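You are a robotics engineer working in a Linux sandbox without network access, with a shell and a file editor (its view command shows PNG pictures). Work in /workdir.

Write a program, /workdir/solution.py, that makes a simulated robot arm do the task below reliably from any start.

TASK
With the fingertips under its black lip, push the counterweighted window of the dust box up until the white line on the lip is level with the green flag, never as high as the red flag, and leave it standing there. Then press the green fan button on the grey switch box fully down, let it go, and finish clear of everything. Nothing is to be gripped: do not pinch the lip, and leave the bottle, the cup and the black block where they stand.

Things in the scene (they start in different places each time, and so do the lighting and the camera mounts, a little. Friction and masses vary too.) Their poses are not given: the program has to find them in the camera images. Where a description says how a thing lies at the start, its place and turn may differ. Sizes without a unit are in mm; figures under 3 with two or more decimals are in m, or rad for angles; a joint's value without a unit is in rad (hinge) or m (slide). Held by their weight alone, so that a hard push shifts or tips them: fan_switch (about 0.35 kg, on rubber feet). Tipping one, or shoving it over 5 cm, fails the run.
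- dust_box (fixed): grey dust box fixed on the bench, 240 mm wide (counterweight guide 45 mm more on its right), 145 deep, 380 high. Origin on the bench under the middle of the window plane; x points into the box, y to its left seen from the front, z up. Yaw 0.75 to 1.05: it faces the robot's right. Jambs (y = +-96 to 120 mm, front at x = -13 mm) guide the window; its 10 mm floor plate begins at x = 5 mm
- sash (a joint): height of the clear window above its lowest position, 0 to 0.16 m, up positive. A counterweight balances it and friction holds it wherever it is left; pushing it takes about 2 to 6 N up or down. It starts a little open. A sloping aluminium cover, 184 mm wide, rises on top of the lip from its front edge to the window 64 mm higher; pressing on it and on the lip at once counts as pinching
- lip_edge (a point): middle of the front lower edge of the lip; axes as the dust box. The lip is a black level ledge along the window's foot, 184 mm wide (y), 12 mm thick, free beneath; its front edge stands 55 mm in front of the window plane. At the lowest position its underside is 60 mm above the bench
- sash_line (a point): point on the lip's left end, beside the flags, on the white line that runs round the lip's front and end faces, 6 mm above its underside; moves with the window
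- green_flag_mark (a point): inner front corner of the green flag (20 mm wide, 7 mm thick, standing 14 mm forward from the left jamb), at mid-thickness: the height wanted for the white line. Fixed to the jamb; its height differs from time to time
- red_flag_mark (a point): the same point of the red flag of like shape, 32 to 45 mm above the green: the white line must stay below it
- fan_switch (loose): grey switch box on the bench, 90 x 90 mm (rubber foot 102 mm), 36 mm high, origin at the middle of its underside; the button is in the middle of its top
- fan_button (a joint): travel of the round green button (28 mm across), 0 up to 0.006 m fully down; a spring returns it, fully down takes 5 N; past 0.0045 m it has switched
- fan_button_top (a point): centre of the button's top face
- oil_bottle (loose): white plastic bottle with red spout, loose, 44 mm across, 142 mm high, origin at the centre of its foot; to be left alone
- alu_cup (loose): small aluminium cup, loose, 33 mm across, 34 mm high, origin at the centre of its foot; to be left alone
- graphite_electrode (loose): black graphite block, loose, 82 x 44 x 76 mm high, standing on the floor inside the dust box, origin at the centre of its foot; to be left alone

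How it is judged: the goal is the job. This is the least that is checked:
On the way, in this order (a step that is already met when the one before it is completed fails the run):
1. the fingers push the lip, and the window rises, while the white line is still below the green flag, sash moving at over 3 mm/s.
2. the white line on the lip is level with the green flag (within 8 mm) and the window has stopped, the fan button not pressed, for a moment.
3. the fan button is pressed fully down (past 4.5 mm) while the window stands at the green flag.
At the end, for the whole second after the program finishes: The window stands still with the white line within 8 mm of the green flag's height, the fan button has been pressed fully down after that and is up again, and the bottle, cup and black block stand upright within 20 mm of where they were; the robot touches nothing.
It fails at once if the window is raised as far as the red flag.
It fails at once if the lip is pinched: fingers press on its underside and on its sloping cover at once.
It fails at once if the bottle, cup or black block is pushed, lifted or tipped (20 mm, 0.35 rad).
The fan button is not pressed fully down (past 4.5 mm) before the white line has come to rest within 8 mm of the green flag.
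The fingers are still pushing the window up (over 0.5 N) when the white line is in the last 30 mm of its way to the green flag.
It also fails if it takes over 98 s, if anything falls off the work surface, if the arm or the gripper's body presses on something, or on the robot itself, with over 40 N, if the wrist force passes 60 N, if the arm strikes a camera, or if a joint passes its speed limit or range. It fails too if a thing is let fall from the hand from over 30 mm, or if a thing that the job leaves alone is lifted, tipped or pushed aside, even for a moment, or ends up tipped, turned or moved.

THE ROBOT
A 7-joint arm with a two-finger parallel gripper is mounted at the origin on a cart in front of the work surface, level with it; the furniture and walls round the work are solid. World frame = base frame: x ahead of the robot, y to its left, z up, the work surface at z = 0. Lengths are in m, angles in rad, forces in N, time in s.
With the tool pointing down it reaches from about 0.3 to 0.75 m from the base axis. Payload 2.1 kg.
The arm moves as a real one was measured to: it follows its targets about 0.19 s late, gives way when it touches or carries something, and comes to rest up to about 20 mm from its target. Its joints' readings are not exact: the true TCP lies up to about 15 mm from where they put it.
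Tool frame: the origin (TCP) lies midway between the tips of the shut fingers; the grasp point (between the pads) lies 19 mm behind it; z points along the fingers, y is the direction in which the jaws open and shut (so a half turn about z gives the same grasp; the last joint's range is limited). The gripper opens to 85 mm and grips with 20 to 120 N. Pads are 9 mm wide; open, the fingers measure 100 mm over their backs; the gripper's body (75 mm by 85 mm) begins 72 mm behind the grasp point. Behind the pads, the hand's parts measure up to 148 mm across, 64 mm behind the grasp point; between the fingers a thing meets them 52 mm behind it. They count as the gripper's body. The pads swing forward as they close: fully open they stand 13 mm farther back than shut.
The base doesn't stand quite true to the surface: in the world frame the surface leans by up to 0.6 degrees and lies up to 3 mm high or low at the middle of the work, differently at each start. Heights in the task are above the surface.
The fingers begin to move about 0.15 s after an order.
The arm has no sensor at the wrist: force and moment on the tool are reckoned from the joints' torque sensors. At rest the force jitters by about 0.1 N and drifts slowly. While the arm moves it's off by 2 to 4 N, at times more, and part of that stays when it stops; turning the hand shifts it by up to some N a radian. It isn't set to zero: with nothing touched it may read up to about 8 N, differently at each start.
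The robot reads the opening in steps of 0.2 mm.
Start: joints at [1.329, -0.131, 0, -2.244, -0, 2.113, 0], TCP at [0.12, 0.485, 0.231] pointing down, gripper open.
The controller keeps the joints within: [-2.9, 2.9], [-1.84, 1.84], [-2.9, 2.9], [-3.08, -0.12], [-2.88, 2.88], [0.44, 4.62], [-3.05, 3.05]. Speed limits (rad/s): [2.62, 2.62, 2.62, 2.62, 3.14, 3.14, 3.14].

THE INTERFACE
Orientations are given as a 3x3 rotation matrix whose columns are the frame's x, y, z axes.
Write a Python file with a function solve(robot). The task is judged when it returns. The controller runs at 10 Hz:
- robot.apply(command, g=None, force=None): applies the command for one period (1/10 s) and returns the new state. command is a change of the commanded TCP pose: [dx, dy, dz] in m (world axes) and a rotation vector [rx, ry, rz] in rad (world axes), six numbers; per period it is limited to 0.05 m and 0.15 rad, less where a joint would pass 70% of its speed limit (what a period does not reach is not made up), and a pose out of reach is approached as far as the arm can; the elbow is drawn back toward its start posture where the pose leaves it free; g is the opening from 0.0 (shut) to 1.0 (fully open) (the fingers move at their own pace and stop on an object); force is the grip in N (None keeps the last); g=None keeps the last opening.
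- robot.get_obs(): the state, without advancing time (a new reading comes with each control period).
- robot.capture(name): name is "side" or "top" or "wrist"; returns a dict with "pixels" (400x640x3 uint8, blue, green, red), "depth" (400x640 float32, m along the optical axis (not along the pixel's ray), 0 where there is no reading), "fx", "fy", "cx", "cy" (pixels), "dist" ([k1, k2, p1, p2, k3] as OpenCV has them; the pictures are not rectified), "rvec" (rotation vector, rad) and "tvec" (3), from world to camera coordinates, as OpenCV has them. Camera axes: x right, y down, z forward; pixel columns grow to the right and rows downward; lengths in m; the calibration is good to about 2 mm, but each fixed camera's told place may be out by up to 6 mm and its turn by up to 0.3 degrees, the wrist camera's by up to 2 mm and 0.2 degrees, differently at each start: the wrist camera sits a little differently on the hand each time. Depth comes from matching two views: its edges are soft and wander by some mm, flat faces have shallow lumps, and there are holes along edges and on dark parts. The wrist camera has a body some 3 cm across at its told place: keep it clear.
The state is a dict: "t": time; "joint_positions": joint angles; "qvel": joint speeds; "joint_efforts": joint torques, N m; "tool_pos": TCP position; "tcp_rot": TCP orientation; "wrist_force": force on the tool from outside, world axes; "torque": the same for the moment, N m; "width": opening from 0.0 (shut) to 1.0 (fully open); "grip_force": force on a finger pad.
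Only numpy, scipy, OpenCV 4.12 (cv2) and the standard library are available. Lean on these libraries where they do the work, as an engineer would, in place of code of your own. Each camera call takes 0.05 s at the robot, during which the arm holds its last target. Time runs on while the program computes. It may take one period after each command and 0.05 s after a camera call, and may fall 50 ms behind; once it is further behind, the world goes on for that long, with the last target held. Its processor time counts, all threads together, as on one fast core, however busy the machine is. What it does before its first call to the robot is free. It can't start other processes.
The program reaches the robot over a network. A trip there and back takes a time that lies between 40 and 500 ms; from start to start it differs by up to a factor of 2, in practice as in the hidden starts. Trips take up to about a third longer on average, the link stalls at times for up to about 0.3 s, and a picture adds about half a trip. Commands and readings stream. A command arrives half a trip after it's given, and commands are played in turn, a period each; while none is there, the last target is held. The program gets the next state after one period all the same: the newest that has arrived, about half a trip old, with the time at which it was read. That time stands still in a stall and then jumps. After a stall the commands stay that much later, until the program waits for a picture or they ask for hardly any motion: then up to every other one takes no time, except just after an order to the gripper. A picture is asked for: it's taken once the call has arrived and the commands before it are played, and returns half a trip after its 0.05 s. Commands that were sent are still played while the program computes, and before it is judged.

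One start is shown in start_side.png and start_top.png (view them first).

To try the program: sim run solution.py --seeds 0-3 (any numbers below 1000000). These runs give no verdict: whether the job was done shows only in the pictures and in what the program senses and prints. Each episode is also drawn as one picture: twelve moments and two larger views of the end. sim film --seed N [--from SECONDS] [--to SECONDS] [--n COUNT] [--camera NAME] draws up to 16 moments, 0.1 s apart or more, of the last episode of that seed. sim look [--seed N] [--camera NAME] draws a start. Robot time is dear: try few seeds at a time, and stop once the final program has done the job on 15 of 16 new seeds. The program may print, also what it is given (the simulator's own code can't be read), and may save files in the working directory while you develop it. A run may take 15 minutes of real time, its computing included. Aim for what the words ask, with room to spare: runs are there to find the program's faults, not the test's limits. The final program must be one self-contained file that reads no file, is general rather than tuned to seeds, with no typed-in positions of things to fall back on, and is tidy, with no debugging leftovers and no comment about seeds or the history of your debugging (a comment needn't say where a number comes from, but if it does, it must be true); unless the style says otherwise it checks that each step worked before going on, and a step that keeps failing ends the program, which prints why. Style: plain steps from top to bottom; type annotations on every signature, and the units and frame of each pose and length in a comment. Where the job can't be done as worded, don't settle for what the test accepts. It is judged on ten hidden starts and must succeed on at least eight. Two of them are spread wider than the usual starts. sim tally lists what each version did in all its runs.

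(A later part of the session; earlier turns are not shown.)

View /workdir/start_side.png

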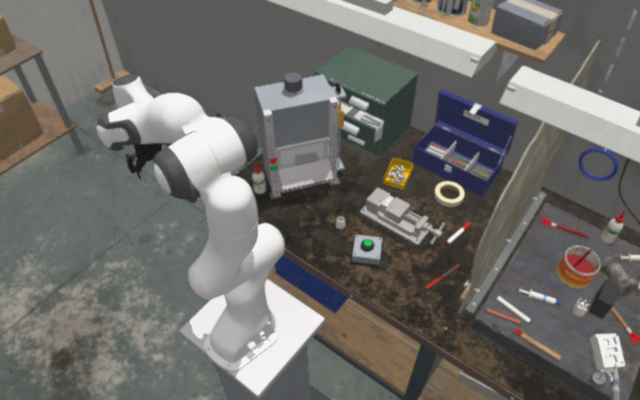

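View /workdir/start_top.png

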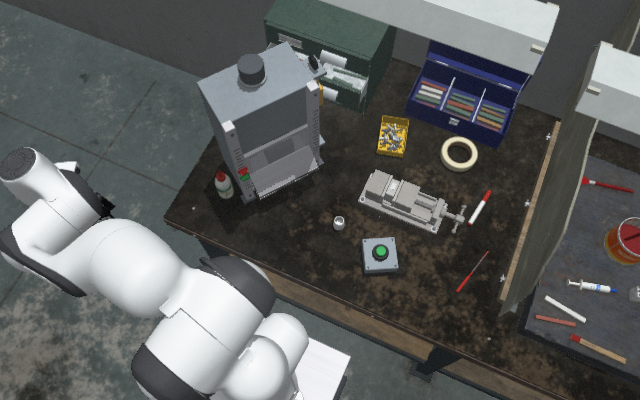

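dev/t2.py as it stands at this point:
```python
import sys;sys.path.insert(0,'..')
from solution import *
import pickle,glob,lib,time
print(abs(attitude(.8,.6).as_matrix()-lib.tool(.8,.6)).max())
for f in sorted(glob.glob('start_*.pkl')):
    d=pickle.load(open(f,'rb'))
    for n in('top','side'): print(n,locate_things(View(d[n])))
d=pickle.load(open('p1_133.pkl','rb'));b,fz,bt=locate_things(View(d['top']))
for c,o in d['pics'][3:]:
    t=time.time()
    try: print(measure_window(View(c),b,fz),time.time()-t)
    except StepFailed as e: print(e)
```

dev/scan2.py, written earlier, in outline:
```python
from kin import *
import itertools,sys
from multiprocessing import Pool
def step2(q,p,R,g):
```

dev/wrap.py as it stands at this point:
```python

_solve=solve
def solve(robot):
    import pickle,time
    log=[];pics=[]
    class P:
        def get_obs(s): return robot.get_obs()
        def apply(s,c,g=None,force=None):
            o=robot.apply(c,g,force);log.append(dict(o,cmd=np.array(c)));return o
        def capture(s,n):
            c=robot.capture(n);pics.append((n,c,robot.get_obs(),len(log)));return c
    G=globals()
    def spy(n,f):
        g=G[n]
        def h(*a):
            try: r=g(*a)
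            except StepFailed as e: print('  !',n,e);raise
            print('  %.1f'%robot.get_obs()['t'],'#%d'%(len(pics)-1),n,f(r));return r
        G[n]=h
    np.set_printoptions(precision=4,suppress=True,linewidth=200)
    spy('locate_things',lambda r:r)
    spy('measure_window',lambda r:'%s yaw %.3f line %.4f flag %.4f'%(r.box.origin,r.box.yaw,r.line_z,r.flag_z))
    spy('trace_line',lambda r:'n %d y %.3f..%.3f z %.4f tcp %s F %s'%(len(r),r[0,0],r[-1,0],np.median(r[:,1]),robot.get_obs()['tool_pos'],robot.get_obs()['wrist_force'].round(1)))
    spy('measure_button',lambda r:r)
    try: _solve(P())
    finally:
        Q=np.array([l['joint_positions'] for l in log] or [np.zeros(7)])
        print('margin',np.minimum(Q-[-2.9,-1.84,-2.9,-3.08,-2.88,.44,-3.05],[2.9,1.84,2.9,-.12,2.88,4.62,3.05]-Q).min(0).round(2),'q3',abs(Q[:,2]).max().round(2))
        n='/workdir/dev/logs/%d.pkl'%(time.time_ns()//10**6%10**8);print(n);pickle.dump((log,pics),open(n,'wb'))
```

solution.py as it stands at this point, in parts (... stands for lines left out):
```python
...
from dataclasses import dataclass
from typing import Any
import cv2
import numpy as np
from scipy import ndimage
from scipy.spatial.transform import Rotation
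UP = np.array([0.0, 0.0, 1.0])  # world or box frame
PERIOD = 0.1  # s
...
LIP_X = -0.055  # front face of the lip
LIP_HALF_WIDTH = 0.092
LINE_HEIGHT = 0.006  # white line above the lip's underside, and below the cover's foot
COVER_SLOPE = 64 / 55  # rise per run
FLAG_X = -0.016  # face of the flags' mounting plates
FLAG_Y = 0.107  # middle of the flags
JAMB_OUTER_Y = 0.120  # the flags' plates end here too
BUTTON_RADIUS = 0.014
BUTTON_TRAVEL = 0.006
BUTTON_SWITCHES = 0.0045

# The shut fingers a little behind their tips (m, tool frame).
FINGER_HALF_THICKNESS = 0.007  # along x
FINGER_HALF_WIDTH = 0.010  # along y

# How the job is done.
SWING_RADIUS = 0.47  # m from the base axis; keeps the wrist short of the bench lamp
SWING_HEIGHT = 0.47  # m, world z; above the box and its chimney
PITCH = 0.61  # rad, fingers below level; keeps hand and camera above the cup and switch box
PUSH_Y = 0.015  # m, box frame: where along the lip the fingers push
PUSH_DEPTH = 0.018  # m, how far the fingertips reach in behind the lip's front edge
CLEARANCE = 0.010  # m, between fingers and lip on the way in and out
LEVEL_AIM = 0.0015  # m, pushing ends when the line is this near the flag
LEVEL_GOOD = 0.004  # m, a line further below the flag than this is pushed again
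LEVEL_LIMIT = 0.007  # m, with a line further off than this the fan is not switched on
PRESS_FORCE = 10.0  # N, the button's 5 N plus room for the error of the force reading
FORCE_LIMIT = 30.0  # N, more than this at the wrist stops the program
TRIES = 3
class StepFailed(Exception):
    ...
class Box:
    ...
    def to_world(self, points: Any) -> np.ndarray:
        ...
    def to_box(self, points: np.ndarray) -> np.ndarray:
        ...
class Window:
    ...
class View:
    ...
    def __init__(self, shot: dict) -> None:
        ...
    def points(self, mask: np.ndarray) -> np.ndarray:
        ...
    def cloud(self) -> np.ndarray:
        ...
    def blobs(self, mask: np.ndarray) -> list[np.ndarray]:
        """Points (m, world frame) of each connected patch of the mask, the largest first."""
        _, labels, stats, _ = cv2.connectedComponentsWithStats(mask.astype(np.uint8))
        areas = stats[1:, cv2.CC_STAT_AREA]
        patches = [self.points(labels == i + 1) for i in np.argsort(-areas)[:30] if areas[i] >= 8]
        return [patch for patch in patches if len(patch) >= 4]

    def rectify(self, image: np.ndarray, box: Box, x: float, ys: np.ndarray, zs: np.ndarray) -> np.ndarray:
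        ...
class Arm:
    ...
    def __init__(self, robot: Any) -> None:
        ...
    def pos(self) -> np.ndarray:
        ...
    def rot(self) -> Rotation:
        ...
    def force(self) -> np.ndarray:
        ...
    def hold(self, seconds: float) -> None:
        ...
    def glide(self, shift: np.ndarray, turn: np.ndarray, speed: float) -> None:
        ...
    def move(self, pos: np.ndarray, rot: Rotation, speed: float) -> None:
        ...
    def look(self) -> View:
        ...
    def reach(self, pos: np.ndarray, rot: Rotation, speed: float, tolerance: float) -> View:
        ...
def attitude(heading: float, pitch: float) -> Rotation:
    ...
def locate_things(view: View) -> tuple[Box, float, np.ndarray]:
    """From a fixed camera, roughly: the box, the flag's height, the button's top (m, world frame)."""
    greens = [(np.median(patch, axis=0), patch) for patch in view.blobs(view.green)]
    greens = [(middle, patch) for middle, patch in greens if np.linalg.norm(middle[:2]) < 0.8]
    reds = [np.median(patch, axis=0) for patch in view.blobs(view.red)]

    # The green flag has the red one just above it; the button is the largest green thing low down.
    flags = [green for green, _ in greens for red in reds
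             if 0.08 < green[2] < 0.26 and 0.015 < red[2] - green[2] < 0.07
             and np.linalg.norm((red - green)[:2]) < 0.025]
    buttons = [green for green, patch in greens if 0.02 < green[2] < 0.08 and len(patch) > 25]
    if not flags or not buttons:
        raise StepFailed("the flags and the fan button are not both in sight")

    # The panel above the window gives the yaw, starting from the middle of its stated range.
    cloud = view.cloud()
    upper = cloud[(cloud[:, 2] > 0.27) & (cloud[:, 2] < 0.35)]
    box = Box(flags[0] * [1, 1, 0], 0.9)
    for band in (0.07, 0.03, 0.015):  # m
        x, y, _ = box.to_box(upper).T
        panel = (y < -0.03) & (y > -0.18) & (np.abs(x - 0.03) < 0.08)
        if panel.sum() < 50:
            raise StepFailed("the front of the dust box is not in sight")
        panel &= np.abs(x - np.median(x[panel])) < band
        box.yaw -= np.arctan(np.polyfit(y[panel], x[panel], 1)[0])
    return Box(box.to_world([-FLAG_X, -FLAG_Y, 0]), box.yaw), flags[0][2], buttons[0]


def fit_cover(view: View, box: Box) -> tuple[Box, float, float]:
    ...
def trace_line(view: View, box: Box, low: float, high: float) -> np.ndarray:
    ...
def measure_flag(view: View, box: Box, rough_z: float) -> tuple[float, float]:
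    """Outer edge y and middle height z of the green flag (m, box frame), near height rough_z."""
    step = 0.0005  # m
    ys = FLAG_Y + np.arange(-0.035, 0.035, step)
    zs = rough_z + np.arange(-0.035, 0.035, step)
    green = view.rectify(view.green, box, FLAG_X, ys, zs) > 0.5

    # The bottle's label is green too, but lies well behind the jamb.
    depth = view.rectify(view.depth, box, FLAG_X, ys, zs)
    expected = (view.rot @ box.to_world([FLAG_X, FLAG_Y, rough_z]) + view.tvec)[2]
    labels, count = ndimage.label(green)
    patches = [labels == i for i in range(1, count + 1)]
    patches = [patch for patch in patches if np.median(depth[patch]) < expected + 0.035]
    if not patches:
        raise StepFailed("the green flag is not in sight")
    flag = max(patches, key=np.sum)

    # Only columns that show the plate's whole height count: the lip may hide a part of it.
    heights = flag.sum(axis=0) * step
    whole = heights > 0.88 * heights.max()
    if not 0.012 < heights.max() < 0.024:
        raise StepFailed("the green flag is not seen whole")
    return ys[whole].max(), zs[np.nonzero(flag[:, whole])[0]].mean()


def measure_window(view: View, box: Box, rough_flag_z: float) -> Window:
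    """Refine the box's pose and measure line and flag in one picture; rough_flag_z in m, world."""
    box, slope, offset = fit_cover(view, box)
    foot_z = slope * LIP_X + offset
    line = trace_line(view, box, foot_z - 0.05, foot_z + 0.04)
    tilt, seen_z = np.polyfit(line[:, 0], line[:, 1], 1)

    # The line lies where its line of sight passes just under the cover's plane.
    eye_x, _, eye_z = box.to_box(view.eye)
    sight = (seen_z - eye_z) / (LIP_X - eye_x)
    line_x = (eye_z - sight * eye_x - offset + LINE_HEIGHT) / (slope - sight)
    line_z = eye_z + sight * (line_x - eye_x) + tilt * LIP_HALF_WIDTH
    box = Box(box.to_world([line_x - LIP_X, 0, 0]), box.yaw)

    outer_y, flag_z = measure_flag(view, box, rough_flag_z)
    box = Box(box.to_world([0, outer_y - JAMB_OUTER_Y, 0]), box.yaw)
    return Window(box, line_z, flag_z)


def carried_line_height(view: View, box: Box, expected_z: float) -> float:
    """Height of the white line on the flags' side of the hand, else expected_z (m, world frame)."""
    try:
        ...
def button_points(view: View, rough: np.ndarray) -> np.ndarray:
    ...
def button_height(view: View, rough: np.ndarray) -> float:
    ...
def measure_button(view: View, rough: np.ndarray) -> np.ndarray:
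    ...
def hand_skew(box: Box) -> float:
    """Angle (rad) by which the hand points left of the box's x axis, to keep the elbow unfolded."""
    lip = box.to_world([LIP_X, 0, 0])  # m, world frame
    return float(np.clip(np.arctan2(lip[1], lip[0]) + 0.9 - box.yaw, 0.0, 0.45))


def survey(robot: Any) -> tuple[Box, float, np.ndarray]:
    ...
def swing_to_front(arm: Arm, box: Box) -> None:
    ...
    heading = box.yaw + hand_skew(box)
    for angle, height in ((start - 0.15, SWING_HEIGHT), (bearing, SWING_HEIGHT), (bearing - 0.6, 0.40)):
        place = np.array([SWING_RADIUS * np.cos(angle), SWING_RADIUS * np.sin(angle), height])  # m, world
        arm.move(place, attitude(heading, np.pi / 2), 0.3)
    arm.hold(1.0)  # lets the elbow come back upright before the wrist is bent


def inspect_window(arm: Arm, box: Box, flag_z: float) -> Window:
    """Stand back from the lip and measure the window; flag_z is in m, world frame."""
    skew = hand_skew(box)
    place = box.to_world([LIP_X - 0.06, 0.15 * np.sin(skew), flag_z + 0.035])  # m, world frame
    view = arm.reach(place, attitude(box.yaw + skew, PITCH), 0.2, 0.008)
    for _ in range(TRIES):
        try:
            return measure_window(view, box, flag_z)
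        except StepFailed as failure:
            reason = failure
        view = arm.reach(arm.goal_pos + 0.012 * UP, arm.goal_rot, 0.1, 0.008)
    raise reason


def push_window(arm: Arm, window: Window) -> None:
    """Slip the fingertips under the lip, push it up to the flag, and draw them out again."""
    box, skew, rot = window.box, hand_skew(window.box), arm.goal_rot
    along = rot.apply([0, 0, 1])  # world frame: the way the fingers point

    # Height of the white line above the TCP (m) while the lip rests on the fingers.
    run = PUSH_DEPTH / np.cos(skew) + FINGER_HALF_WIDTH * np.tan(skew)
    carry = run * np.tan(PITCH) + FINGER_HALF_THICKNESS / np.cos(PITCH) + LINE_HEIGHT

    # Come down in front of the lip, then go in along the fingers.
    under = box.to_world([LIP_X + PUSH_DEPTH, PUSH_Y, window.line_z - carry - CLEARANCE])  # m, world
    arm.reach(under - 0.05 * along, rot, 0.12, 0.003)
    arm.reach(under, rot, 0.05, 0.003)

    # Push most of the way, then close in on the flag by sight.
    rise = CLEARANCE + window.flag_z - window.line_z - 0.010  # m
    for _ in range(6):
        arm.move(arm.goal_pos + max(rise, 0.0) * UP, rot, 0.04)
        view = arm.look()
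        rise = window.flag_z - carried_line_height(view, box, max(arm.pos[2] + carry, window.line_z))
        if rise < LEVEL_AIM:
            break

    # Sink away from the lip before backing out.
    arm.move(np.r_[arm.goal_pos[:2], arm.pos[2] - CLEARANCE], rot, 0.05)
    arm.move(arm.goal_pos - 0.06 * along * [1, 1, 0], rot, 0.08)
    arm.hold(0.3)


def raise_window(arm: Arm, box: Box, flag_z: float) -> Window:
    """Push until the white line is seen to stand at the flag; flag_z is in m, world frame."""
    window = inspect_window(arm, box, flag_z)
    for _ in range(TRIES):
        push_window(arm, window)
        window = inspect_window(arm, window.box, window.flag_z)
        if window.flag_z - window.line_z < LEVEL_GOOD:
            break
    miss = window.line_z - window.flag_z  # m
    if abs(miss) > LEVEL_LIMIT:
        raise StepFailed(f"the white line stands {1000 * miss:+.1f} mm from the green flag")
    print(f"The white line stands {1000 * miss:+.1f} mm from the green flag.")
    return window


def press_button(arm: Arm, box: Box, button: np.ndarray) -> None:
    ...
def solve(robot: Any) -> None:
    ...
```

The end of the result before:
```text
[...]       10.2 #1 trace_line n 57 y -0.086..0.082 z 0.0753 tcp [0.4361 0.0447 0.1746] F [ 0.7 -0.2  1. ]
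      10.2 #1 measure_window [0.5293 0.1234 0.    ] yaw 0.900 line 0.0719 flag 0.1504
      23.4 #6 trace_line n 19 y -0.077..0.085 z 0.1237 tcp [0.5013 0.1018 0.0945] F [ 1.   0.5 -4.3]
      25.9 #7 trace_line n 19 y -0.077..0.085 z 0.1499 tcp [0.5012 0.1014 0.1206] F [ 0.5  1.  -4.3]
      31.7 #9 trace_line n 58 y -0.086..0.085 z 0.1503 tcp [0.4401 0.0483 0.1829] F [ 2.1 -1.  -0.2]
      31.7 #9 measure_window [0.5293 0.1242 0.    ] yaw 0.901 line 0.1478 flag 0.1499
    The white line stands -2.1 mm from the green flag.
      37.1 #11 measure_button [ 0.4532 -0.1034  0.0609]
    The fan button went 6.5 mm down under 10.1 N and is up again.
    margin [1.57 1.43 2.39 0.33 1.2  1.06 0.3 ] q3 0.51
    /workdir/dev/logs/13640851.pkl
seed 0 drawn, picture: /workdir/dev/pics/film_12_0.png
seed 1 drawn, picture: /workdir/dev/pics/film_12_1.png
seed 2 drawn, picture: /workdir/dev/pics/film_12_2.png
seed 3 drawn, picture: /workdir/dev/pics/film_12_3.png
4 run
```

```bash
cd /workdir/dev; python3 - <<'E'
import pickle,cv2,numpy as np
rows=[]
for f,idx in(('13644125',(1,3,9,11)),('13640386',(1,4,6,8)),('13639326',(1,5,7,9)),('13640851',(1,5,7,9))):
    log,pics=pickle.load(open('logs/%s.pkl'%f,'rb'))
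    rows.append(np.hstack([cv2.resize(pics[i][1]['pixels'][::-1,::-1],None,fx=.75,fy=.75,interpolation=cv2.INTER_AREA) for i in idx]))
    Q=np.array([l['joint_positions'] for l in log]);i=Q[:,3].argmin();print(log[i]['t'],Q[i].round(2),log[i]['tool_pos'])
cv2.imwrite('a.png',np.vstack(rows))
E
```

View /workdir/dev/a.png

View /workdir/dev/pics/film_12_0.png

```text
11.4 [ 0.42 -0.61 -0.42 -2.99  1.21  2.49 -2.16] [0.36733355 0.16547959 0.19409581]
9.05 [ 0.09 -0.17 -0.45 -2.59  1.15  2.18 -2.24] [0.4802633  0.0245789  0.19748182]
10.175 [ 0.54 -0.3  -0.35 -2.79  1.48  2.46 -2.31] [0.4092634  0.2240499  0.17477608]
11.025 [ 0.1  -0.25 -0.43 -2.75  1.23  2.25 -2.35] [0.43757676 0.04712313 0.16835258]
```

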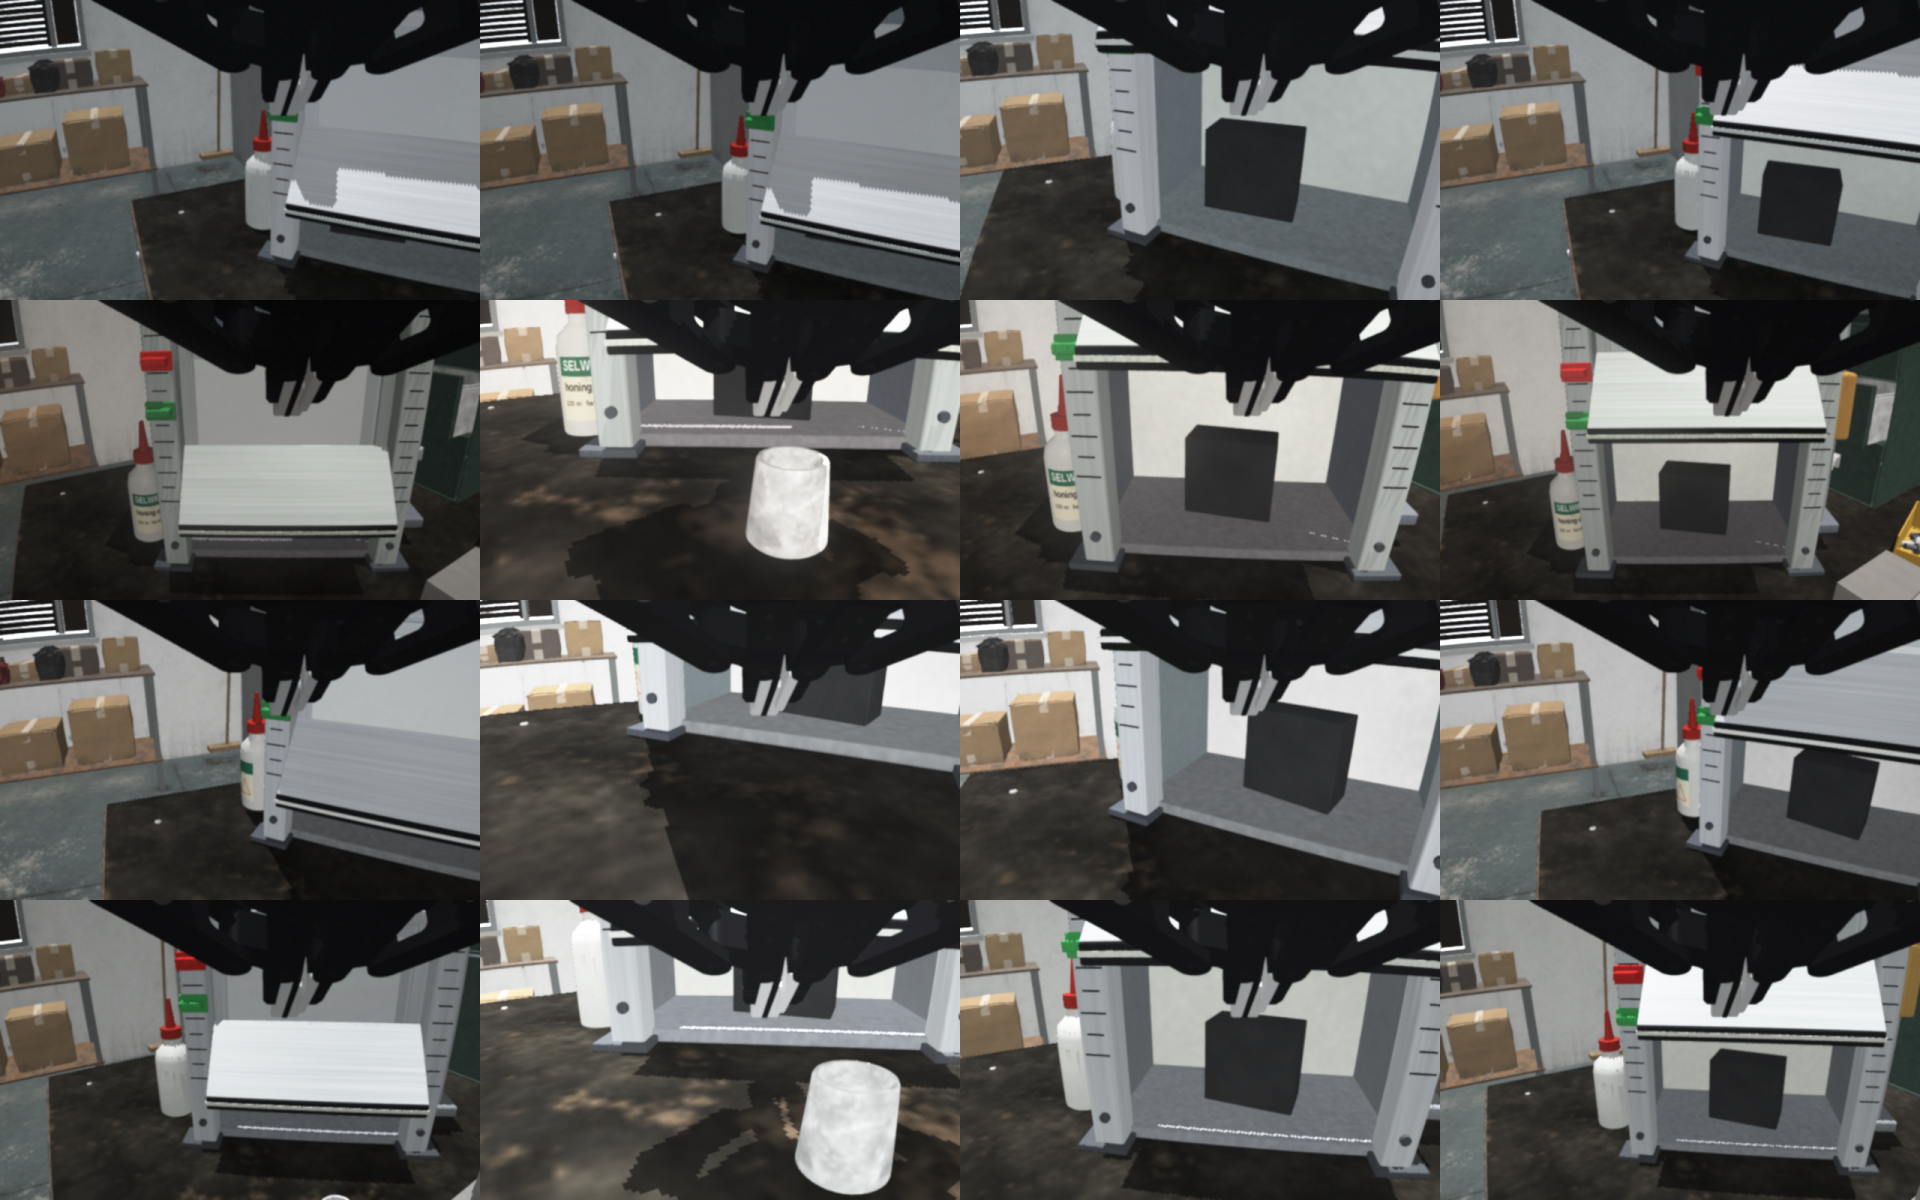

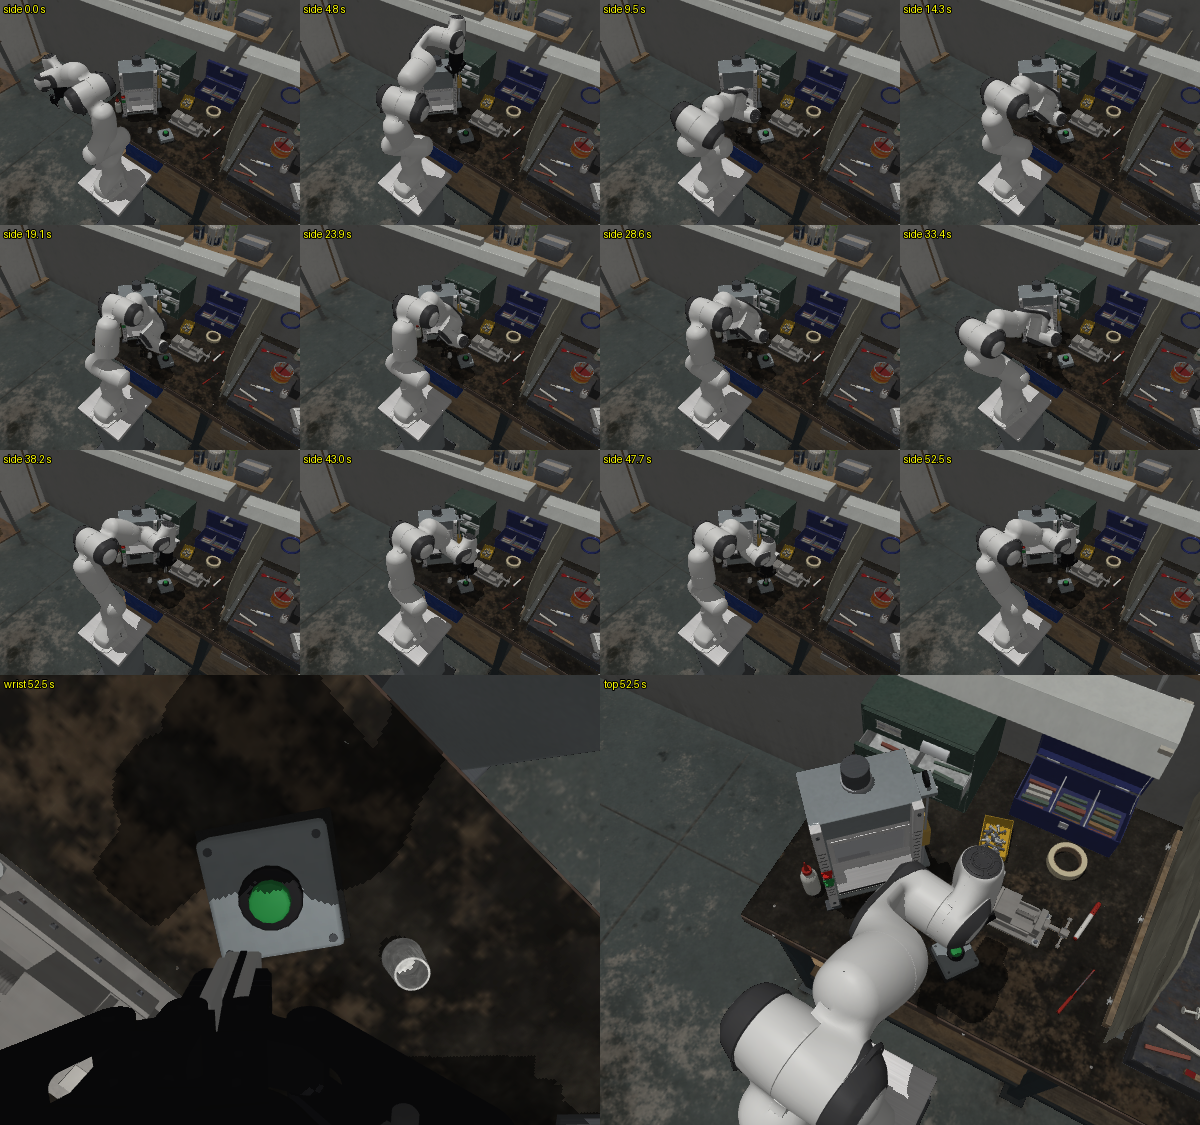

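```bash
cd /workdir; python3 - <<'E'
s=open('solution.py').read()
def rep(a,b):
    global s
    assert s.count(a)==1,a
    s=s.replace(a,b)
rep("[LIP_X - 0.06, 0.15 * np.sin(skew), flag_z + 0.035]","[LIP_X - 0.047, 0.07 * np.sin(skew), flag_z + 0.035]")
rep("FINGER_HALF_WIDTH = 0.010","FINGER_HALF_WIDTH = 0.013")
rep("np.argsort(-areas)[:30]","np.argsort(-areas)")
rep("ys = FLAG_Y + np.arange(-0.035, 0.035, step)","ys = FLAG_Y + np.arange(-0.045, 0.045, step)")
a=s.index("    greens = [(np.median");b=s.index("    # The panel above")
s=s[:a]+'''    greens = [np.median(patch, axis=0) for patch in view.blobs(view.green)]
    greens = [green for green in greens if np.linalg.norm(green[:2]) < 0.8]
    reds = [np.median(patch, axis=0) for patch in view.blobs(view.red)]

    # The green flag has the red one just above it, and is higher than the bottle's green label.
    flags = [green for green in greens for red in reds
             if 0.09 < green[2] < 0.26 and 0.015 < red[2] - green[2] < 0.07
             and np.linalg.norm((red - green)[:2]) < 0.025]
    if not flags:
        raise StepFailed("the flags are not in sight")
    flag = max(flags, key=lambda point: point[2])

'''+s[b:]
rep("Box(flags[0] * [1, 1, 0], 0.9)","Box(flag * [1, 1, 0], 0.9)")
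rep('''    return Box(box.to_world([-FLAG_X, -FLAG_Y, 0]), box.yaw), flags[0][2], buttons[0]
''','''    box = Box(box.to_world([-FLAG_X, -FLAG_Y, 0]), box.yaw)

    # The button is the largest green thing low down in front of the box.
    buttons = [green for green in greens if 0.02 < green[2] < 0.085 and box.to_box(green)[0] < LIP_X]
    if not buttons:
        raise StepFailed("the fan button is not in sight")
    return box, flag[2], buttons[0]
''')
rep('''    """Stand back from the lip and measure the window; flag_z is in m, world frame."""
    skew = hand_skew(box)
''','''    """Stand back from the lip and measure the window; flag_z is in m, world frame."""
    # From this place the flag shows between the fingers and the lip's left end.
    skew = hand_skew(box)
''')
open('solution.py','w').write(s)
E
cd dev; python3 t2.py | cut -c1-200 | head -13; sed 's/    if not 0.012 < heights.max/    print("   plate",heights.max(),whole.sum())\n&/' ../solution.py | cat - wrap.py > run.py; sim run run.py --seeds 0,5,6,7
```

```text
1.1102230246251565e-16
top (Box(origin=array([0.49683367, 0.1968322 , 0.        ]), yaw=np.float64(0.7570725673855938)), np.float64(0.16227062254904334), array([ 0.43176316, -0.068261  ,  0.05877397]))
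side (Box(origin=array([0.50745719, 0.21506926, 0.        ]), yaw=np.float64(0.7210128951799264)), np.float64(0.13289774754071693), array([ 0.42777028, -0.06207787,  0.04027917]))
top (Box(origin=array([0.5416801 , 0.26718305, 0.        ]), yaw=np.float64(0.7927183829031123)), np.float64(0.13040975926801157), array([ 0.4459927 , -0.2020088 ,  0.06197121]))
side (Box(origin=array([0.55189033, 0.2860459 , 0.        ]), yaw=np.float64(0.7684892938942454)), np.float64(0.12489306466764483), array([ 0.45160845, -0.19239891,  0.04786355]))
top (Box(origin=array([0.52563019, 0.12474755, 0.        ]), yaw=np.float64(0.9435135505799351)), np.float64(0.15032732805265803), array([ 0.44563035, -0.1014412 ,  0.04696087]))
side (Box(origin=array([0.52446595, 0.12235297, 0.        ]), yaw=np.float64(0.9285762542203247)), np.float64(0.15200191611540625), array([ 0.44277651, -0.10311035,  0.05130606]))
top (Box(origin=array([0.53913381, 0.13174269, 0.        ]), yaw=np.float64(1.0570811246298422)), np.float64(0.16386275266251737), array([ 0.46406282, -0.12303963,  0.0525785 ]))
side (Box(origin=array([0.53966009, 0.11215768, 0.        ]), yaw=np.float64(1.0353126707505909)), np.float64(0.17218997295482552), array([ 0.46756052, -0.13777929,  0.05174434]))
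top (Box(origin=array([0.53628515, 0.12782403, 0.        ]), yaw=np.float64(0.7409890907652347)), np.float64(0.15909542980415659), array([ 0.43679538, -0.20123488,  0.04459531]))
side (Box(origin=array([0.53925468, 0.13775416, 0.        ]), yaw=np.float64(0.7340469339501192)), np.float64(0.1559344896535938), array([ 0.44123253, -0.19946326,  0.045549  ]))
top (Box(origin=array([0.53766831, 0.20769395, 0.        ]), yaw=np.float64(0.8242837498505291)), np.float64(0.13896960035139871), array([ 0.43999001, -0.0635836 ,  0.04762565]))
side (Box(origin=array([0.54516916, 0.21298306, 0.        ]), yaw=np.float64(0.8236591017834978)), np.float64(0.14601045887203523), array([ 0.43800308, -0.06204639,  0.05546839]))
seed 0: ran (46.14 s, 0.05 s of it while the program computed)
  peaks (forces smoothed over 0.04 s; joint_speed as a share of its limit): {'wrist_N': 12.69, 'joint_speed': 0.27}
  printed:
      0.3 #0 locate_things (Box(origin=array([0.4971, 0.1969, 0.    ]), yaw=np.float64(0.729844072962082)), np.float64(0.155054035040727), array([ 0.4314, -0.0681,  0.0584]))
      9.8 #1 trace_line n 58 y -0.086..0.085 z 0.0922 tcp [0.3984 0.1516 0.1905] F [ 0.9 -0.9  0.6]
       plate 0.0155 50
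      9.8 #1 measure_window [0.4998 0.1912 0.    ] yaw 0.736 line 0.0917 flag 0.1640
      22.1 #6 trace_line n 11 y -0.071..0.085 z 0.1394 tcp [0.4682 0.1775 0.1047] F [ 0.4  2.9 -4.7]
      24.4 #7 trace_line n 11 y -0.071..0.085 z 0.1645 tcp [0.4682 0.1774 0.1297] F [ 0.2  0.4 -5.5]
      29.9 #9 trace_line n 56 y -0.080..0.085 z 0.1659 tcp [0.4056 0.1448 0.1958] F [ 2.2  0.8 -1.7]
       plate 0.016 14
      29.9 #9 measure_window [0.4993 0.1921 0.    ] yaw 0.737 line 0.1642 flag 0.1636
    The white line stands +0.7 mm from the green flag.
      35.1 #11 measure_button [ 0.4385 -0.0722  0.0672]
    The fan button went 6.4 mm down under 11.4 N and is up again.
    margin [1.57 1.32 2.41 0.21 1.15 1.07 0.31] q3 0.49
    /workdir/dev/logs/13777905.pkl
seed 5: ran (46.3 s)
  peaks (forces smoothed over 0.04 s; joint_speed as a share of its limit): {'wrist_N': 11.91, 'joint_speed': 0.29}
  printed:
      0.5 #0 locate_things (Box(origin=array([0.5361, 0.2072, 0.    ]), yaw=np.float64(0.8374846298069663)), np.float64(0.14339229423155198), array([ 0.4412, -0.0635,  0.047 ]))
      10.0 #1 trace_line n 56 y -0.086..0.079 z 0.0770 tcp [0.4471 0.1462 0.1747] F [-0.2 -5.9 -0.4]
       plate 0.0165 52
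      10.0 #1 measure_window [0.544  0.2033 0.    ] yaw 0.823 line 0.0743 flag 0.1496
      22.4 #6 trace_line n 11 y -0.074..0.085 z 0.1259 tcp [0.5156 0.1859 0.0932] F [-1.2 -4.7 -3.7]
      24.5 #7 trace_line n 11 y -0.074..0.085 z 0.1495 tcp [0.5157 0.1854 0.1166] F [-2.5 -6.5 -3.9]
      30.1 #9 trace_line n 58 y -0.086..0.085 z 0.1492 tcp [0.4571 0.1462 0.1811] F [-0.4 -6.5 -0.7]
       plate 0.016 18
      30.1 #9 measure_window [0.5444 0.2036 0.    ] yaw 0.826 line 0.1481 flag 0.1492
    The white line stands -1.0 mm from the green flag.
      35.4 #11 measure_button [ 0.4492 -0.0675  0.0594]
    The fan button went 6.4 mm down under 12.6 N and is up again.
    margin [1.57 1.46 2.41 0.39 1.23 1.07 0.35] q3 0.49
    /workdir/dev/logs/13779970.pkl
seed 6: ran (48.52 s)
  peaks (forces smoothed over 0.04 s; joint_speed as a share of its limit): {'wrist_N': 11.34, 'joint_speed': 0.25}
  printed:
      0.3 #0 locate_things (Box(origin=array([0.4712, 0.1992, 0.    ]), yaw=np.float64(0.9748029052820387)), np.float64(0.16925473638915), array([ 0.4649, -0.1441,  0.0523]))
      9.7 #1 trace_line n 57 y -0.086..0.082 z 0.0718 tcp [0.3962 0.1255 0.205 ] F [-0.9  1.2  2.9]
       plate 0.0165 49
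      9.7 #1 measure_window [0.479  0.1993 0.    ] yaw 1.000 line 0.0673 flag 0.1710
      24.2 #6 trace_line n 19 y -0.077..0.085 z 0.1473 tcp [0.4538 0.1755 0.1155] F [-2.   2.2 -1.2]
      26.5 #7 trace_line n 19 y -0.077..0.085 z 0.1712 tcp [0.4541 0.1753 0.1394] F [-0.9  3.4 -2.1]
      32.0 #9 trace_line n 58 y -0.086..0.085 z 0.1711 tcp [0.412  0.122  0.2031] F [-1.7  2.1  1.2]
       plate 0.016 26
      32.0 #9 measure_window [0.4774 0.2024 0.    ] yaw 1.001 line 0.1696 flag 0.1700
    The white line stands -0.4 mm from the green flag.
      37.2 #11 measure_button [ 0.4717 -0.1485  0.0649]
    The fan button went 6.3 mm down under 10.5 N and is up again.
    margin [1.57 1.35 2.39 0.25 1.19 1.07 0.25] q3 0.51
    /workdir/dev/logs/13784493.pkl
seed 7: ran (48.29 s)
  peaks (forces smoothed over 0.04 s; joint_speed as a share of its limit): {'wrist_N': 12.15, 'joint_speed': 0.31}
  printed:
      0.5 #0 locate_things (Box(origin=array([0.5369, 0.2361, 0.    ]), yaw=np.float64(0.8219353657215389)), np.float64(0.13002172855016247), array([ 0.381 , -0.2243,  0.0629]))
      10.1 #1 trace_line n 56 y -0.086..0.079 z 0.0751 tcp [0.4428 0.1791 0.1608] F [ 0.3 -3.4  1.3]
       plate 0.0165 51
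      10.1 #1 measure_window [0.5424 0.2268 0.    ] yaw 0.804 line 0.0750 flag 0.1383
      22.6 #6 trace_line n 10 y -0.071..0.085 z 0.1120 tcp [0.5119 0.211  0.0778] F [-0.5 -1.5 -4.5]
      24.9 #7 trace_line n 10 y -0.071..0.085 z 0.1377 tcp [0.512  0.2106 0.1033] F [-1.9 -2.4 -4. ]
      30.5 #9 trace_line n 56 y -0.080..0.085 z 0.1387 tcp [0.4521 0.1737 0.1687] F [ 0.6 -2.7  0.2]
       plate 0.016 17
      30.5 #9 measure_window [0.542  0.2271 0.    ] yaw 0.804 line 0.1374 flag 0.1379
    The white line stands -0.5 mm from the green flag.
      36.7 #11 measure_button [ 0.3893 -0.235   0.0642]
    The fan button went 6.6 mm down under 10.3 N and is up again.
    margin [1.57 1.45 2.42 0.4  1.24 1.07 0.36] q3 0.48
    /workdir/dev/logs/13786924.pkl
seed 0 drawn, picture: /workdir/dev/pics/film_16_0.png
seed 5 drawn, picture: /workdir/dev/pics/film_16_5.png
seed 6 drawn, picture: /workdir/dev/pics/film_16_6.png
seed 7 drawn, picture: /workdir/dev/pics/film_16_7.png
4 run
```

```bash
cd /workdir; sed -i 's/if not 0.012 < heights.max() < 0.024:/if abs(heights.max() - FLAG_PLATE_HEIGHT) > 0.003:/; s/^FLAG_Y = .*/&\nFLAG_PLATE_HEIGHT = 0.016  # each flag stands at the middle of its plate/' solution.py; cd dev; cat > scan3.py <<'E'
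import sys;sys.path.insert(0,'..')
import solution as S
from scan2 import *
class Fake:
    def __init__(s): s.q=Q0.copy();s.T=fk(s.q)[0];s.p=s.T[:3,3].copy();s.R=s.T[:3,:3].copy();s.Q=[]
    def get_obs(s): return dict(tool_pos=s.p.copy(),tcp_rot=s.R,wrist_force=np.zeros(3))
    def apply(s,c,g=None):
        s.p=s.p+c[:3];s.R=Ro.from_rotvec(c[3:]).as_matrix()@s.R;s.q=step2(s.q,s.p,s.R,.07);s.Q.append(s.q);return s.get_obs()
    def capture(s,n): return None
S.View=lambda c:None
S.carried_line_height=lambda v,b,z:z
def run(a):
    box=S.Box(np.array([a[0],a[1],0]),a[2]);S.measure_window=lambda v,b,f:S.Window(box,.066,.18)
    r=Fake();arm=S.Arm(r);S.swing_to_front(arm,box);w=S.inspect_window(arm,box,.18);S.push_window(arm,w);S.inspect_window(arm,box,.18)
    arm.move(np.array([.38,-.15,.18]),S.attitude(a[2],np.pi/2),.2);arm.move(np.array([.38,-.15,.04]),arm.goal_rot,.1)
    Q=np.array(r.Q);return a,round(S.hand_skew(box),2),np.minimum(Q-LO,HI-Q).min(0)[3:],abs(Q[:,2]).max().round(2),(abs(np.diff(Q,axis=0)).max()*10).round(2)
with Pool(4) as P:
    for r in P.map(run,[(x,y,w) for x in(.44,.47,.58) for y in(.08,.2,.32) for w in(.68,.9,1.12)]): print(*r)
E
OMP_NUM_THREADS=1 python3 scan3.py
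```

```text
(0.44, 0.08, 0.68) 0.33 [0.03 1.18 1.04 0.14] 0.7 0.82
(0.44, 0.08, 0.9) 0.09 [0.14 1.18 1.04 0.15] 0.77 0.75
(0.44, 0.08, 1.12) 0.0 [0.3  1.37 1.04 0.2 ] 0.74 0.7
(0.44, 0.2, 0.68) 0.45 [-0.06  0.93  1.05  0.14] 0.79 1.02
(0.44, 0.2, 0.9) 0.37 [0.12 1.16 1.05 0.19] 0.61 0.78
(0.44, 0.2, 1.12) 0.13 [0.22 1.17 1.05 0.2 ] 0.66 0.75
(0.44, 0.32, 0.68) 0.45 [ 0.01  1.4  -1.1  -0.61] 1.86 1.35
(0.44, 0.32, 0.9) 0.45 [0.17 0.95 1.06 0.23] 0.55 0.93
(0.44, 0.32, 1.12) 0.36 [0.31 1.16 1.06 0.28] 0.53 0.85
(0.47, 0.08, 0.68) 0.33 [0.11 1.16 1.04 0.18] 0.7 0.75
(0.47, 0.08, 0.9) 0.08 [0.22 1.17 1.04 0.19] 0.76 0.73
(0.47, 0.08, 1.12) 0.0 [0.38 1.37 1.04 0.24] 0.7 0.79
(0.47, 0.2, 0.68) 0.45 [0.05 0.96 1.05 0.19] 0.63 0.9
(0.47, 0.2, 0.9) 0.35 [0.21 1.16 1.05 0.23] 0.61 0.76
(0.47, 0.2, 1.12) 0.11 [0.31 1.16 1.05 0.24] 0.64 0.87
(0.47, 0.32, 0.68) 0.45 [ 0.14  1.54 -1.21 -0.77] 1.81 1.42
(0.47, 0.32, 0.9) 0.45 [0.25 1.   1.06 0.27] 0.53 1.0
(0.47, 0.32, 1.12) 0.33 [0.37 1.17 1.06 0.32] 0.54 0.91
(0.58, 0.08, 0.68) 0.3 [0.38 1.17 1.04 0.34] 0.69 0.98
(0.58, 0.08, 0.9) 0.07 [0.38 1.18 1.04 0.35] 0.69 1.04
(0.58, 0.08, 1.12) 0.0 [0.38 1.4  1.04 0.41] 0.69 0.94
(0.58, 0.2, 0.68) 0.45 [0.38 1.09 1.05 0.36] 0.62 1.03
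(0.58, 0.2, 0.9) 0.28 [0.38 1.19 1.05 0.39] 0.62 1.02
(0.58, 0.2, 1.12) 0.04 [0.38 1.19 1.05 0.4 ] 0.62 1.01
(0.58, 0.32, 0.68) 0.45 [0.34 0.84 1.06 0.37] 0.56 1.28
(0.58, 0.32, 0.9) 0.45 [0.38 1.19 1.06 0.46] 0.56 0.97
(0.58, 0.32, 1.12) 0.23 [0.38 1.22 1.06 0.48] 0.56 0.95
```

```bash
cd /workdir/dev; cat > scan4.py <<'E'
import sys;sys.path.insert(0,'..')
src=open('scan3.py').read().split('def run')[0];exec(src)
def run(a):
    iy,cap,py,x,y,yaw=a
    box=S.Box(np.array([x,y,0]),yaw);S.PUSH_Y=py
    lip=box.to_world([-.055,0,0]);sk=np.clip(np.arctan2(lip[1],lip[0])+.9-yaw,0,cap)
    r=Fake();arm=S.Arm(r);S.swing_to_front(arm,box);m=[]
    def mark():
        Q=np.array(r.Q);m.append(np.minimum(Q-LO,HI-Q).min(0)[[3,6]]);r.Q=[]
    ins=lambda:arm.reach(box.to_world([-.102,iy,.205]),S.attitude(yaw+sk,.61),.2,.008)
    ins();mark();arm.move(box.to_world([-.1,0,.12]),S.attitude(yaw+S.hand_skew(box),.61),.2)
    S.push_window(arm,S.Window(box,.066,.17));mark();ins();mark()
    return a,np.array(m).ravel()
with Pool(4) as P:
    for r in P.map(run,[v+b for v in((.03,.45,.015),(-.01,.45,.015),(-.01,.45,-.02),(-.01,.6,-.02)) for b in((.47,.27,.75),(.45,.3,.7),(.47,.32,.68),(.45,.2,.7),(.45,.09,.7))]): print(*r)
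E
OMP_NUM_THREADS=1 python3 scan4.py
```

```text
(0.03, 0.45, 0.015, 0.47, 0.27, 0.75) [0.13 0.92 0.15 0.22 0.16 0.53]
(0.03, 0.45, 0.015, 0.45, 0.3, 0.7) [0.05 1.02 0.08 0.08 0.24 0.09]
(0.03, 0.45, 0.015, 0.47, 0.32, 0.68) [ 0.14  0.93  0.13 -0.18  0.36 -0.17]
(0.03, 0.45, 0.015, 0.45, 0.2, 0.7) [-0.    1.06  0.02  0.17  0.05  0.53]
(0.03, 0.45, 0.015, 0.45, 0.09, 0.7) [0.04 1.01 0.05 0.16 0.09 0.52]
(-0.01, 0.45, 0.015, 0.47, 0.27, 0.75) [0.21 0.89 0.22 0.21 0.23 0.53]
(-0.01, 0.45, 0.015, 0.45, 0.3, 0.7) [0.11 0.96 0.13 0.18 0.15 0.5 ]
(-0.01, 0.45, 0.015, 0.47, 0.32, 0.68) [0.19 0.82 0.23 0.21 0.22 0.49]
(-0.01, 0.45, 0.015, 0.45, 0.2, 0.7) [0.1  0.97 0.11 0.16 0.15 0.53]
(-0.01, 0.45, 0.015, 0.45, 0.09, 0.7) [0.16 0.92 0.17 0.16 0.2  0.53]
(-0.01, 0.45, -0.02, 0.47, 0.27, 0.75) [0.21 0.89 0.22 0.25 0.23 0.55]
(-0.01, 0.45, -0.02, 0.45, 0.3, 0.7) [0.11 0.96 0.13 0.22 0.15 0.52]
(-0.01, 0.45, -0.02, 0.47, 0.32, 0.68) [0.19 0.82 0.23 0.23 0.22 0.52]
(-0.01, 0.45, -0.02, 0.45, 0.2, 0.7) [0.1  0.97 0.11 0.2  0.15 0.53]
(-0.01, 0.45, -0.02, 0.45, 0.09, 0.7) [0.16 0.92 0.17 0.2  0.21 0.52]
(-0.01, 0.6, -0.02, 0.47, 0.27, 0.75) [0.31 0.83 0.26 0.25 0.32 0.55]
(-0.01, 0.6, -0.02, 0.45, 0.3, 0.7) [0.2  0.9  0.19 0.2  0.22 0.52]
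(-0.01, 0.6, -0.02, 0.47, 0.32, 0.68) [0.26 0.86 0.26 0.22 0.28 0.52]
(-0.01, 0.6, -0.02, 0.45, 0.2, 0.7) [0.21 0.87 0.16 0.2  0.24 0.53]
(-0.01, 0.6, -0.02, 0.45, 0.09, 0.7) [0.16 0.92 0.17 0.2  0.21 0.52]
```

```bash
cd /workdir; python3 - <<'E'
s=open('solution.py').read()
def rep(a,b):
    global s
    assert s.count(a)==1,a
    s=s.replace(a,b)
rep("PUSH_DEPTH = 0.018","PUSH_DEPTH = 0.017")
rep("PUSH_Y = 0.015","PUSH_Y = 0.010")
rep('''def measure_window(view: View, box: Box, rough_flag_z: float) -> Window:
    """Refine the box's pose and measure line and flag in one picture; rough_flag_z in m, world."""
''','''def measure_window(view: View, box: Box, flag_z: float, flag_known: bool) -> Window:
    """Refine the box's pose and measure line and flag in one picture.

    flag_z (m, world frame) is the flag's height so far; if flag_known, it was measured from this
    same place and stands in when the raised lip hides the flag.
    """
''')
rep('''    outer_y, flag_z = measure_flag(view, box, rough_flag_z)
    box = Box(box.to_world([0, outer_y - JAMB_OUTER_Y, 0]), box.yaw)
''','''    try:
        outer_y, flag_z = measure_flag(view, box, flag_z)
        box = Box(box.to_world([0, outer_y - JAMB_OUTER_Y, 0]), box.yaw)
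    except StepFailed:
        if not flag_known:
            raise
''')
a=s.index("def inspect_window");b=s.index("def push_window")
s=s[:a]+'''def inspect_window(arm: Arm, box: Box, flag_z: float, flag_known: bool) -> Window:
    """Stand back from the lip and measure the window; flag_z (m, world frame) as in measure_window."""
    place = box.to_world([LIP_X - 0.047, -0.01, flag_z + 0.035])  # m, world frame
    rot = attitude(box.yaw + hand_skew(box), PITCH)
    for lift in (0.0, 0.012, -0.012):  # m
        view = arm.reach(place + lift * UP, rot, 0.2, 0.01)
        try:
            return measure_window(view, box, flag_z, flag_known)
        except StepFailed as failure:
            reason = failure
    raise reason


'''+s[b:]
rep("inspect_window(arm, box, flag_z)\n","inspect_window(arm, box, flag_z, flag_known=False)\n")
rep("inspect_window(arm, window.box, window.flag_z)\n","inspect_window(arm, window.box, window.flag_z, flag_known=True)\n")
rep('''to keep the elbow unfolded."""
''','''to keep the elbow unfolded."""
    # Any more than 0.45 would bring the right finger's knuckle near the lip's cover.
''')
open('solution.py','w').write(s)
E
cd dev; sed -i "s/    spy('measure_button'/    spy('measure_flag',lambda r:np.array(r))\n&/; /spy('trace_line'/d" wrap.py;  cat ../solution.py wrap.py > run.py; sim run run.py --seeds 0,8,9,10
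```

```text
seed 0: ran (46.36 s, 0.06 s of it while the program computed)
  peaks (forces smoothed over 0.04 s; joint_speed as a share of its limit): {'wrist_N': 12.75, 'joint_speed': 0.28}
  printed:
      0.3 #0 locate_things (Box(origin=array([0.4971, 0.1969, 0.    ]), yaw=np.float64(0.729844072962082)), np.float64(0.155054035040727), array([ 0.4314, -0.0681,  0.0584]))
      9.7 #1 measure_flag [0.114  0.1628]
      9.7 #1 measure_window [0.4995 0.191  0.    ] yaw 0.735 line 0.0906 flag 0.1628
      29.9 #9 measure_flag [0.1215 0.1623]
      29.9 #9 measure_window [0.4989 0.1924 0.    ] yaw 0.736 line 0.1619 flag 0.1623
    The white line stands -0.4 mm from the green flag.
      35.2 #11 measure_button [ 0.4379 -0.0716  0.0672]
    The fan button went 6.5 mm down under 12.4 N and is up again.
    margin [1.57 1.4  2.41 0.31 1.16 1.07 0.31] q3 0.49
    /workdir/dev/logs/13951368.pkl
seed 8: ran (47.57 s)
  peaks (forces smoothed over 0.04 s; joint_speed as a share of its limit): {'wrist_N': 11.75, 'joint_speed': 0.27}
  printed:
      0.4 #0 locate_things (Box(origin=array([0.4706, 0.2203, 0.    ]), yaw=np.float64(0.9923269515801102)), np.float64(0.16384007042936743), array([ 0.4072, -0.15  ,  0.0606]))
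      9.6 #1 measure_flag [0.1095 0.1514]
      9.6 #1 measure_window [0.4851 0.2228 0.    ] yaw 0.973 line 0.0685 flag 0.1514
      31.0 #9 measure_flag [0.122  0.1506]
      31.0 #9 measure_window [0.4843 0.2253 0.    ] yaw 0.976 line 0.1492 flag 0.1506
    The white line stands -1.5 mm from the green flag.
      36.2 #11 measure_button [ 0.42   -0.1543  0.063 ]
    The fan button went 6.4 mm down under 10.6 N and is up again.
    margin [1.57 1.43 2.41 0.35 1.2  1.07 0.28] q3 0.49
    /workdir/dev/logs/13960130.pkl
seed 9: ran (47.22 s)
  peaks (forces smoothed over 0.04 s; joint_speed as a share of its limit): {'wrist_N': 12.68, 'joint_speed': 0.26}
  printed:
      0.4 #0 locate_things (Box(origin=array([0.4783, 0.148 , 0.    ]), yaw=np.float64(0.956669824293471)), np.float64(0.17818619085597964), array([ 0.3789, -0.2391,  0.0585]))
      9.5 #1 measure_flag [0.1145 0.1678]
      9.5 #1 measure_window [0.4821 0.1439 0.    ] yaw 0.969 line 0.0641 flag 0.1678
      31.0 #9 measure_flag [0.1225 0.1664]
      31.0 #9 measure_window [0.4817 0.1477 0.    ] yaw 0.968 line 0.1657 flag 0.1664
    The white line stands -0.7 mm from the green flag.
      36.2 #11 measure_button [ 0.38   -0.2495  0.0656]
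    The fan button went 6.4 mm down under 12.1 N and is up again.
    margin [1.57 1.39 2.37 0.33 1.2  1.06 0.23] q3 0.53
    /workdir/dev/logs/13961489.pkl
seed 10: ran (46.92 s)
  peaks (forces smoothed over 0.04 s; joint_speed as a share of its limit): {'wrist_N': 12.62, 'joint_speed': 0.29}
  printed:
      0.3 #0 locate_things (Box(origin=array([0.5172, 0.206 , 0.    ]), yaw=np.float64(0.7610087240257813)), np.float64(0.16733748985395958), array([ 0.3874, -0.2309,  0.0554]))
      9.6 #1 measure_flag [0.1115 0.1638]
      9.6 #1 measure_window [0.5289 0.2056 0.    ] yaw 0.779 line 0.0808 flag 0.1638
      30.4 #9 measure_flag [0.1235 0.1632]
      30.4 #9 measure_window [0.5273 0.209  0.    ] yaw 0.781 line 0.1615 flag 0.1632
    The white line stands -1.7 mm from the green flag.
      36.1 #11 measure_button [ 0.3955 -0.2416  0.0627]
    The fan button went 6.5 mm down under 11.6 N and is up again.
    margin [1.57 1.45 2.41 0.39 1.2  1.07 0.34] q3 0.49
    /workdir/dev/logs/13952610.pkl
seed 0 drawn, picture: /workdir/dev/pics/film_20_0.png
seed 8 drawn, picture: /workdir/dev/pics/film_20_8.png
seed 9 drawn, picture: /workdir/dev/pics/film_20_9.png
seed 10 drawn, picture: /workdir/dev/pics/film_20_10.png
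4 run
```

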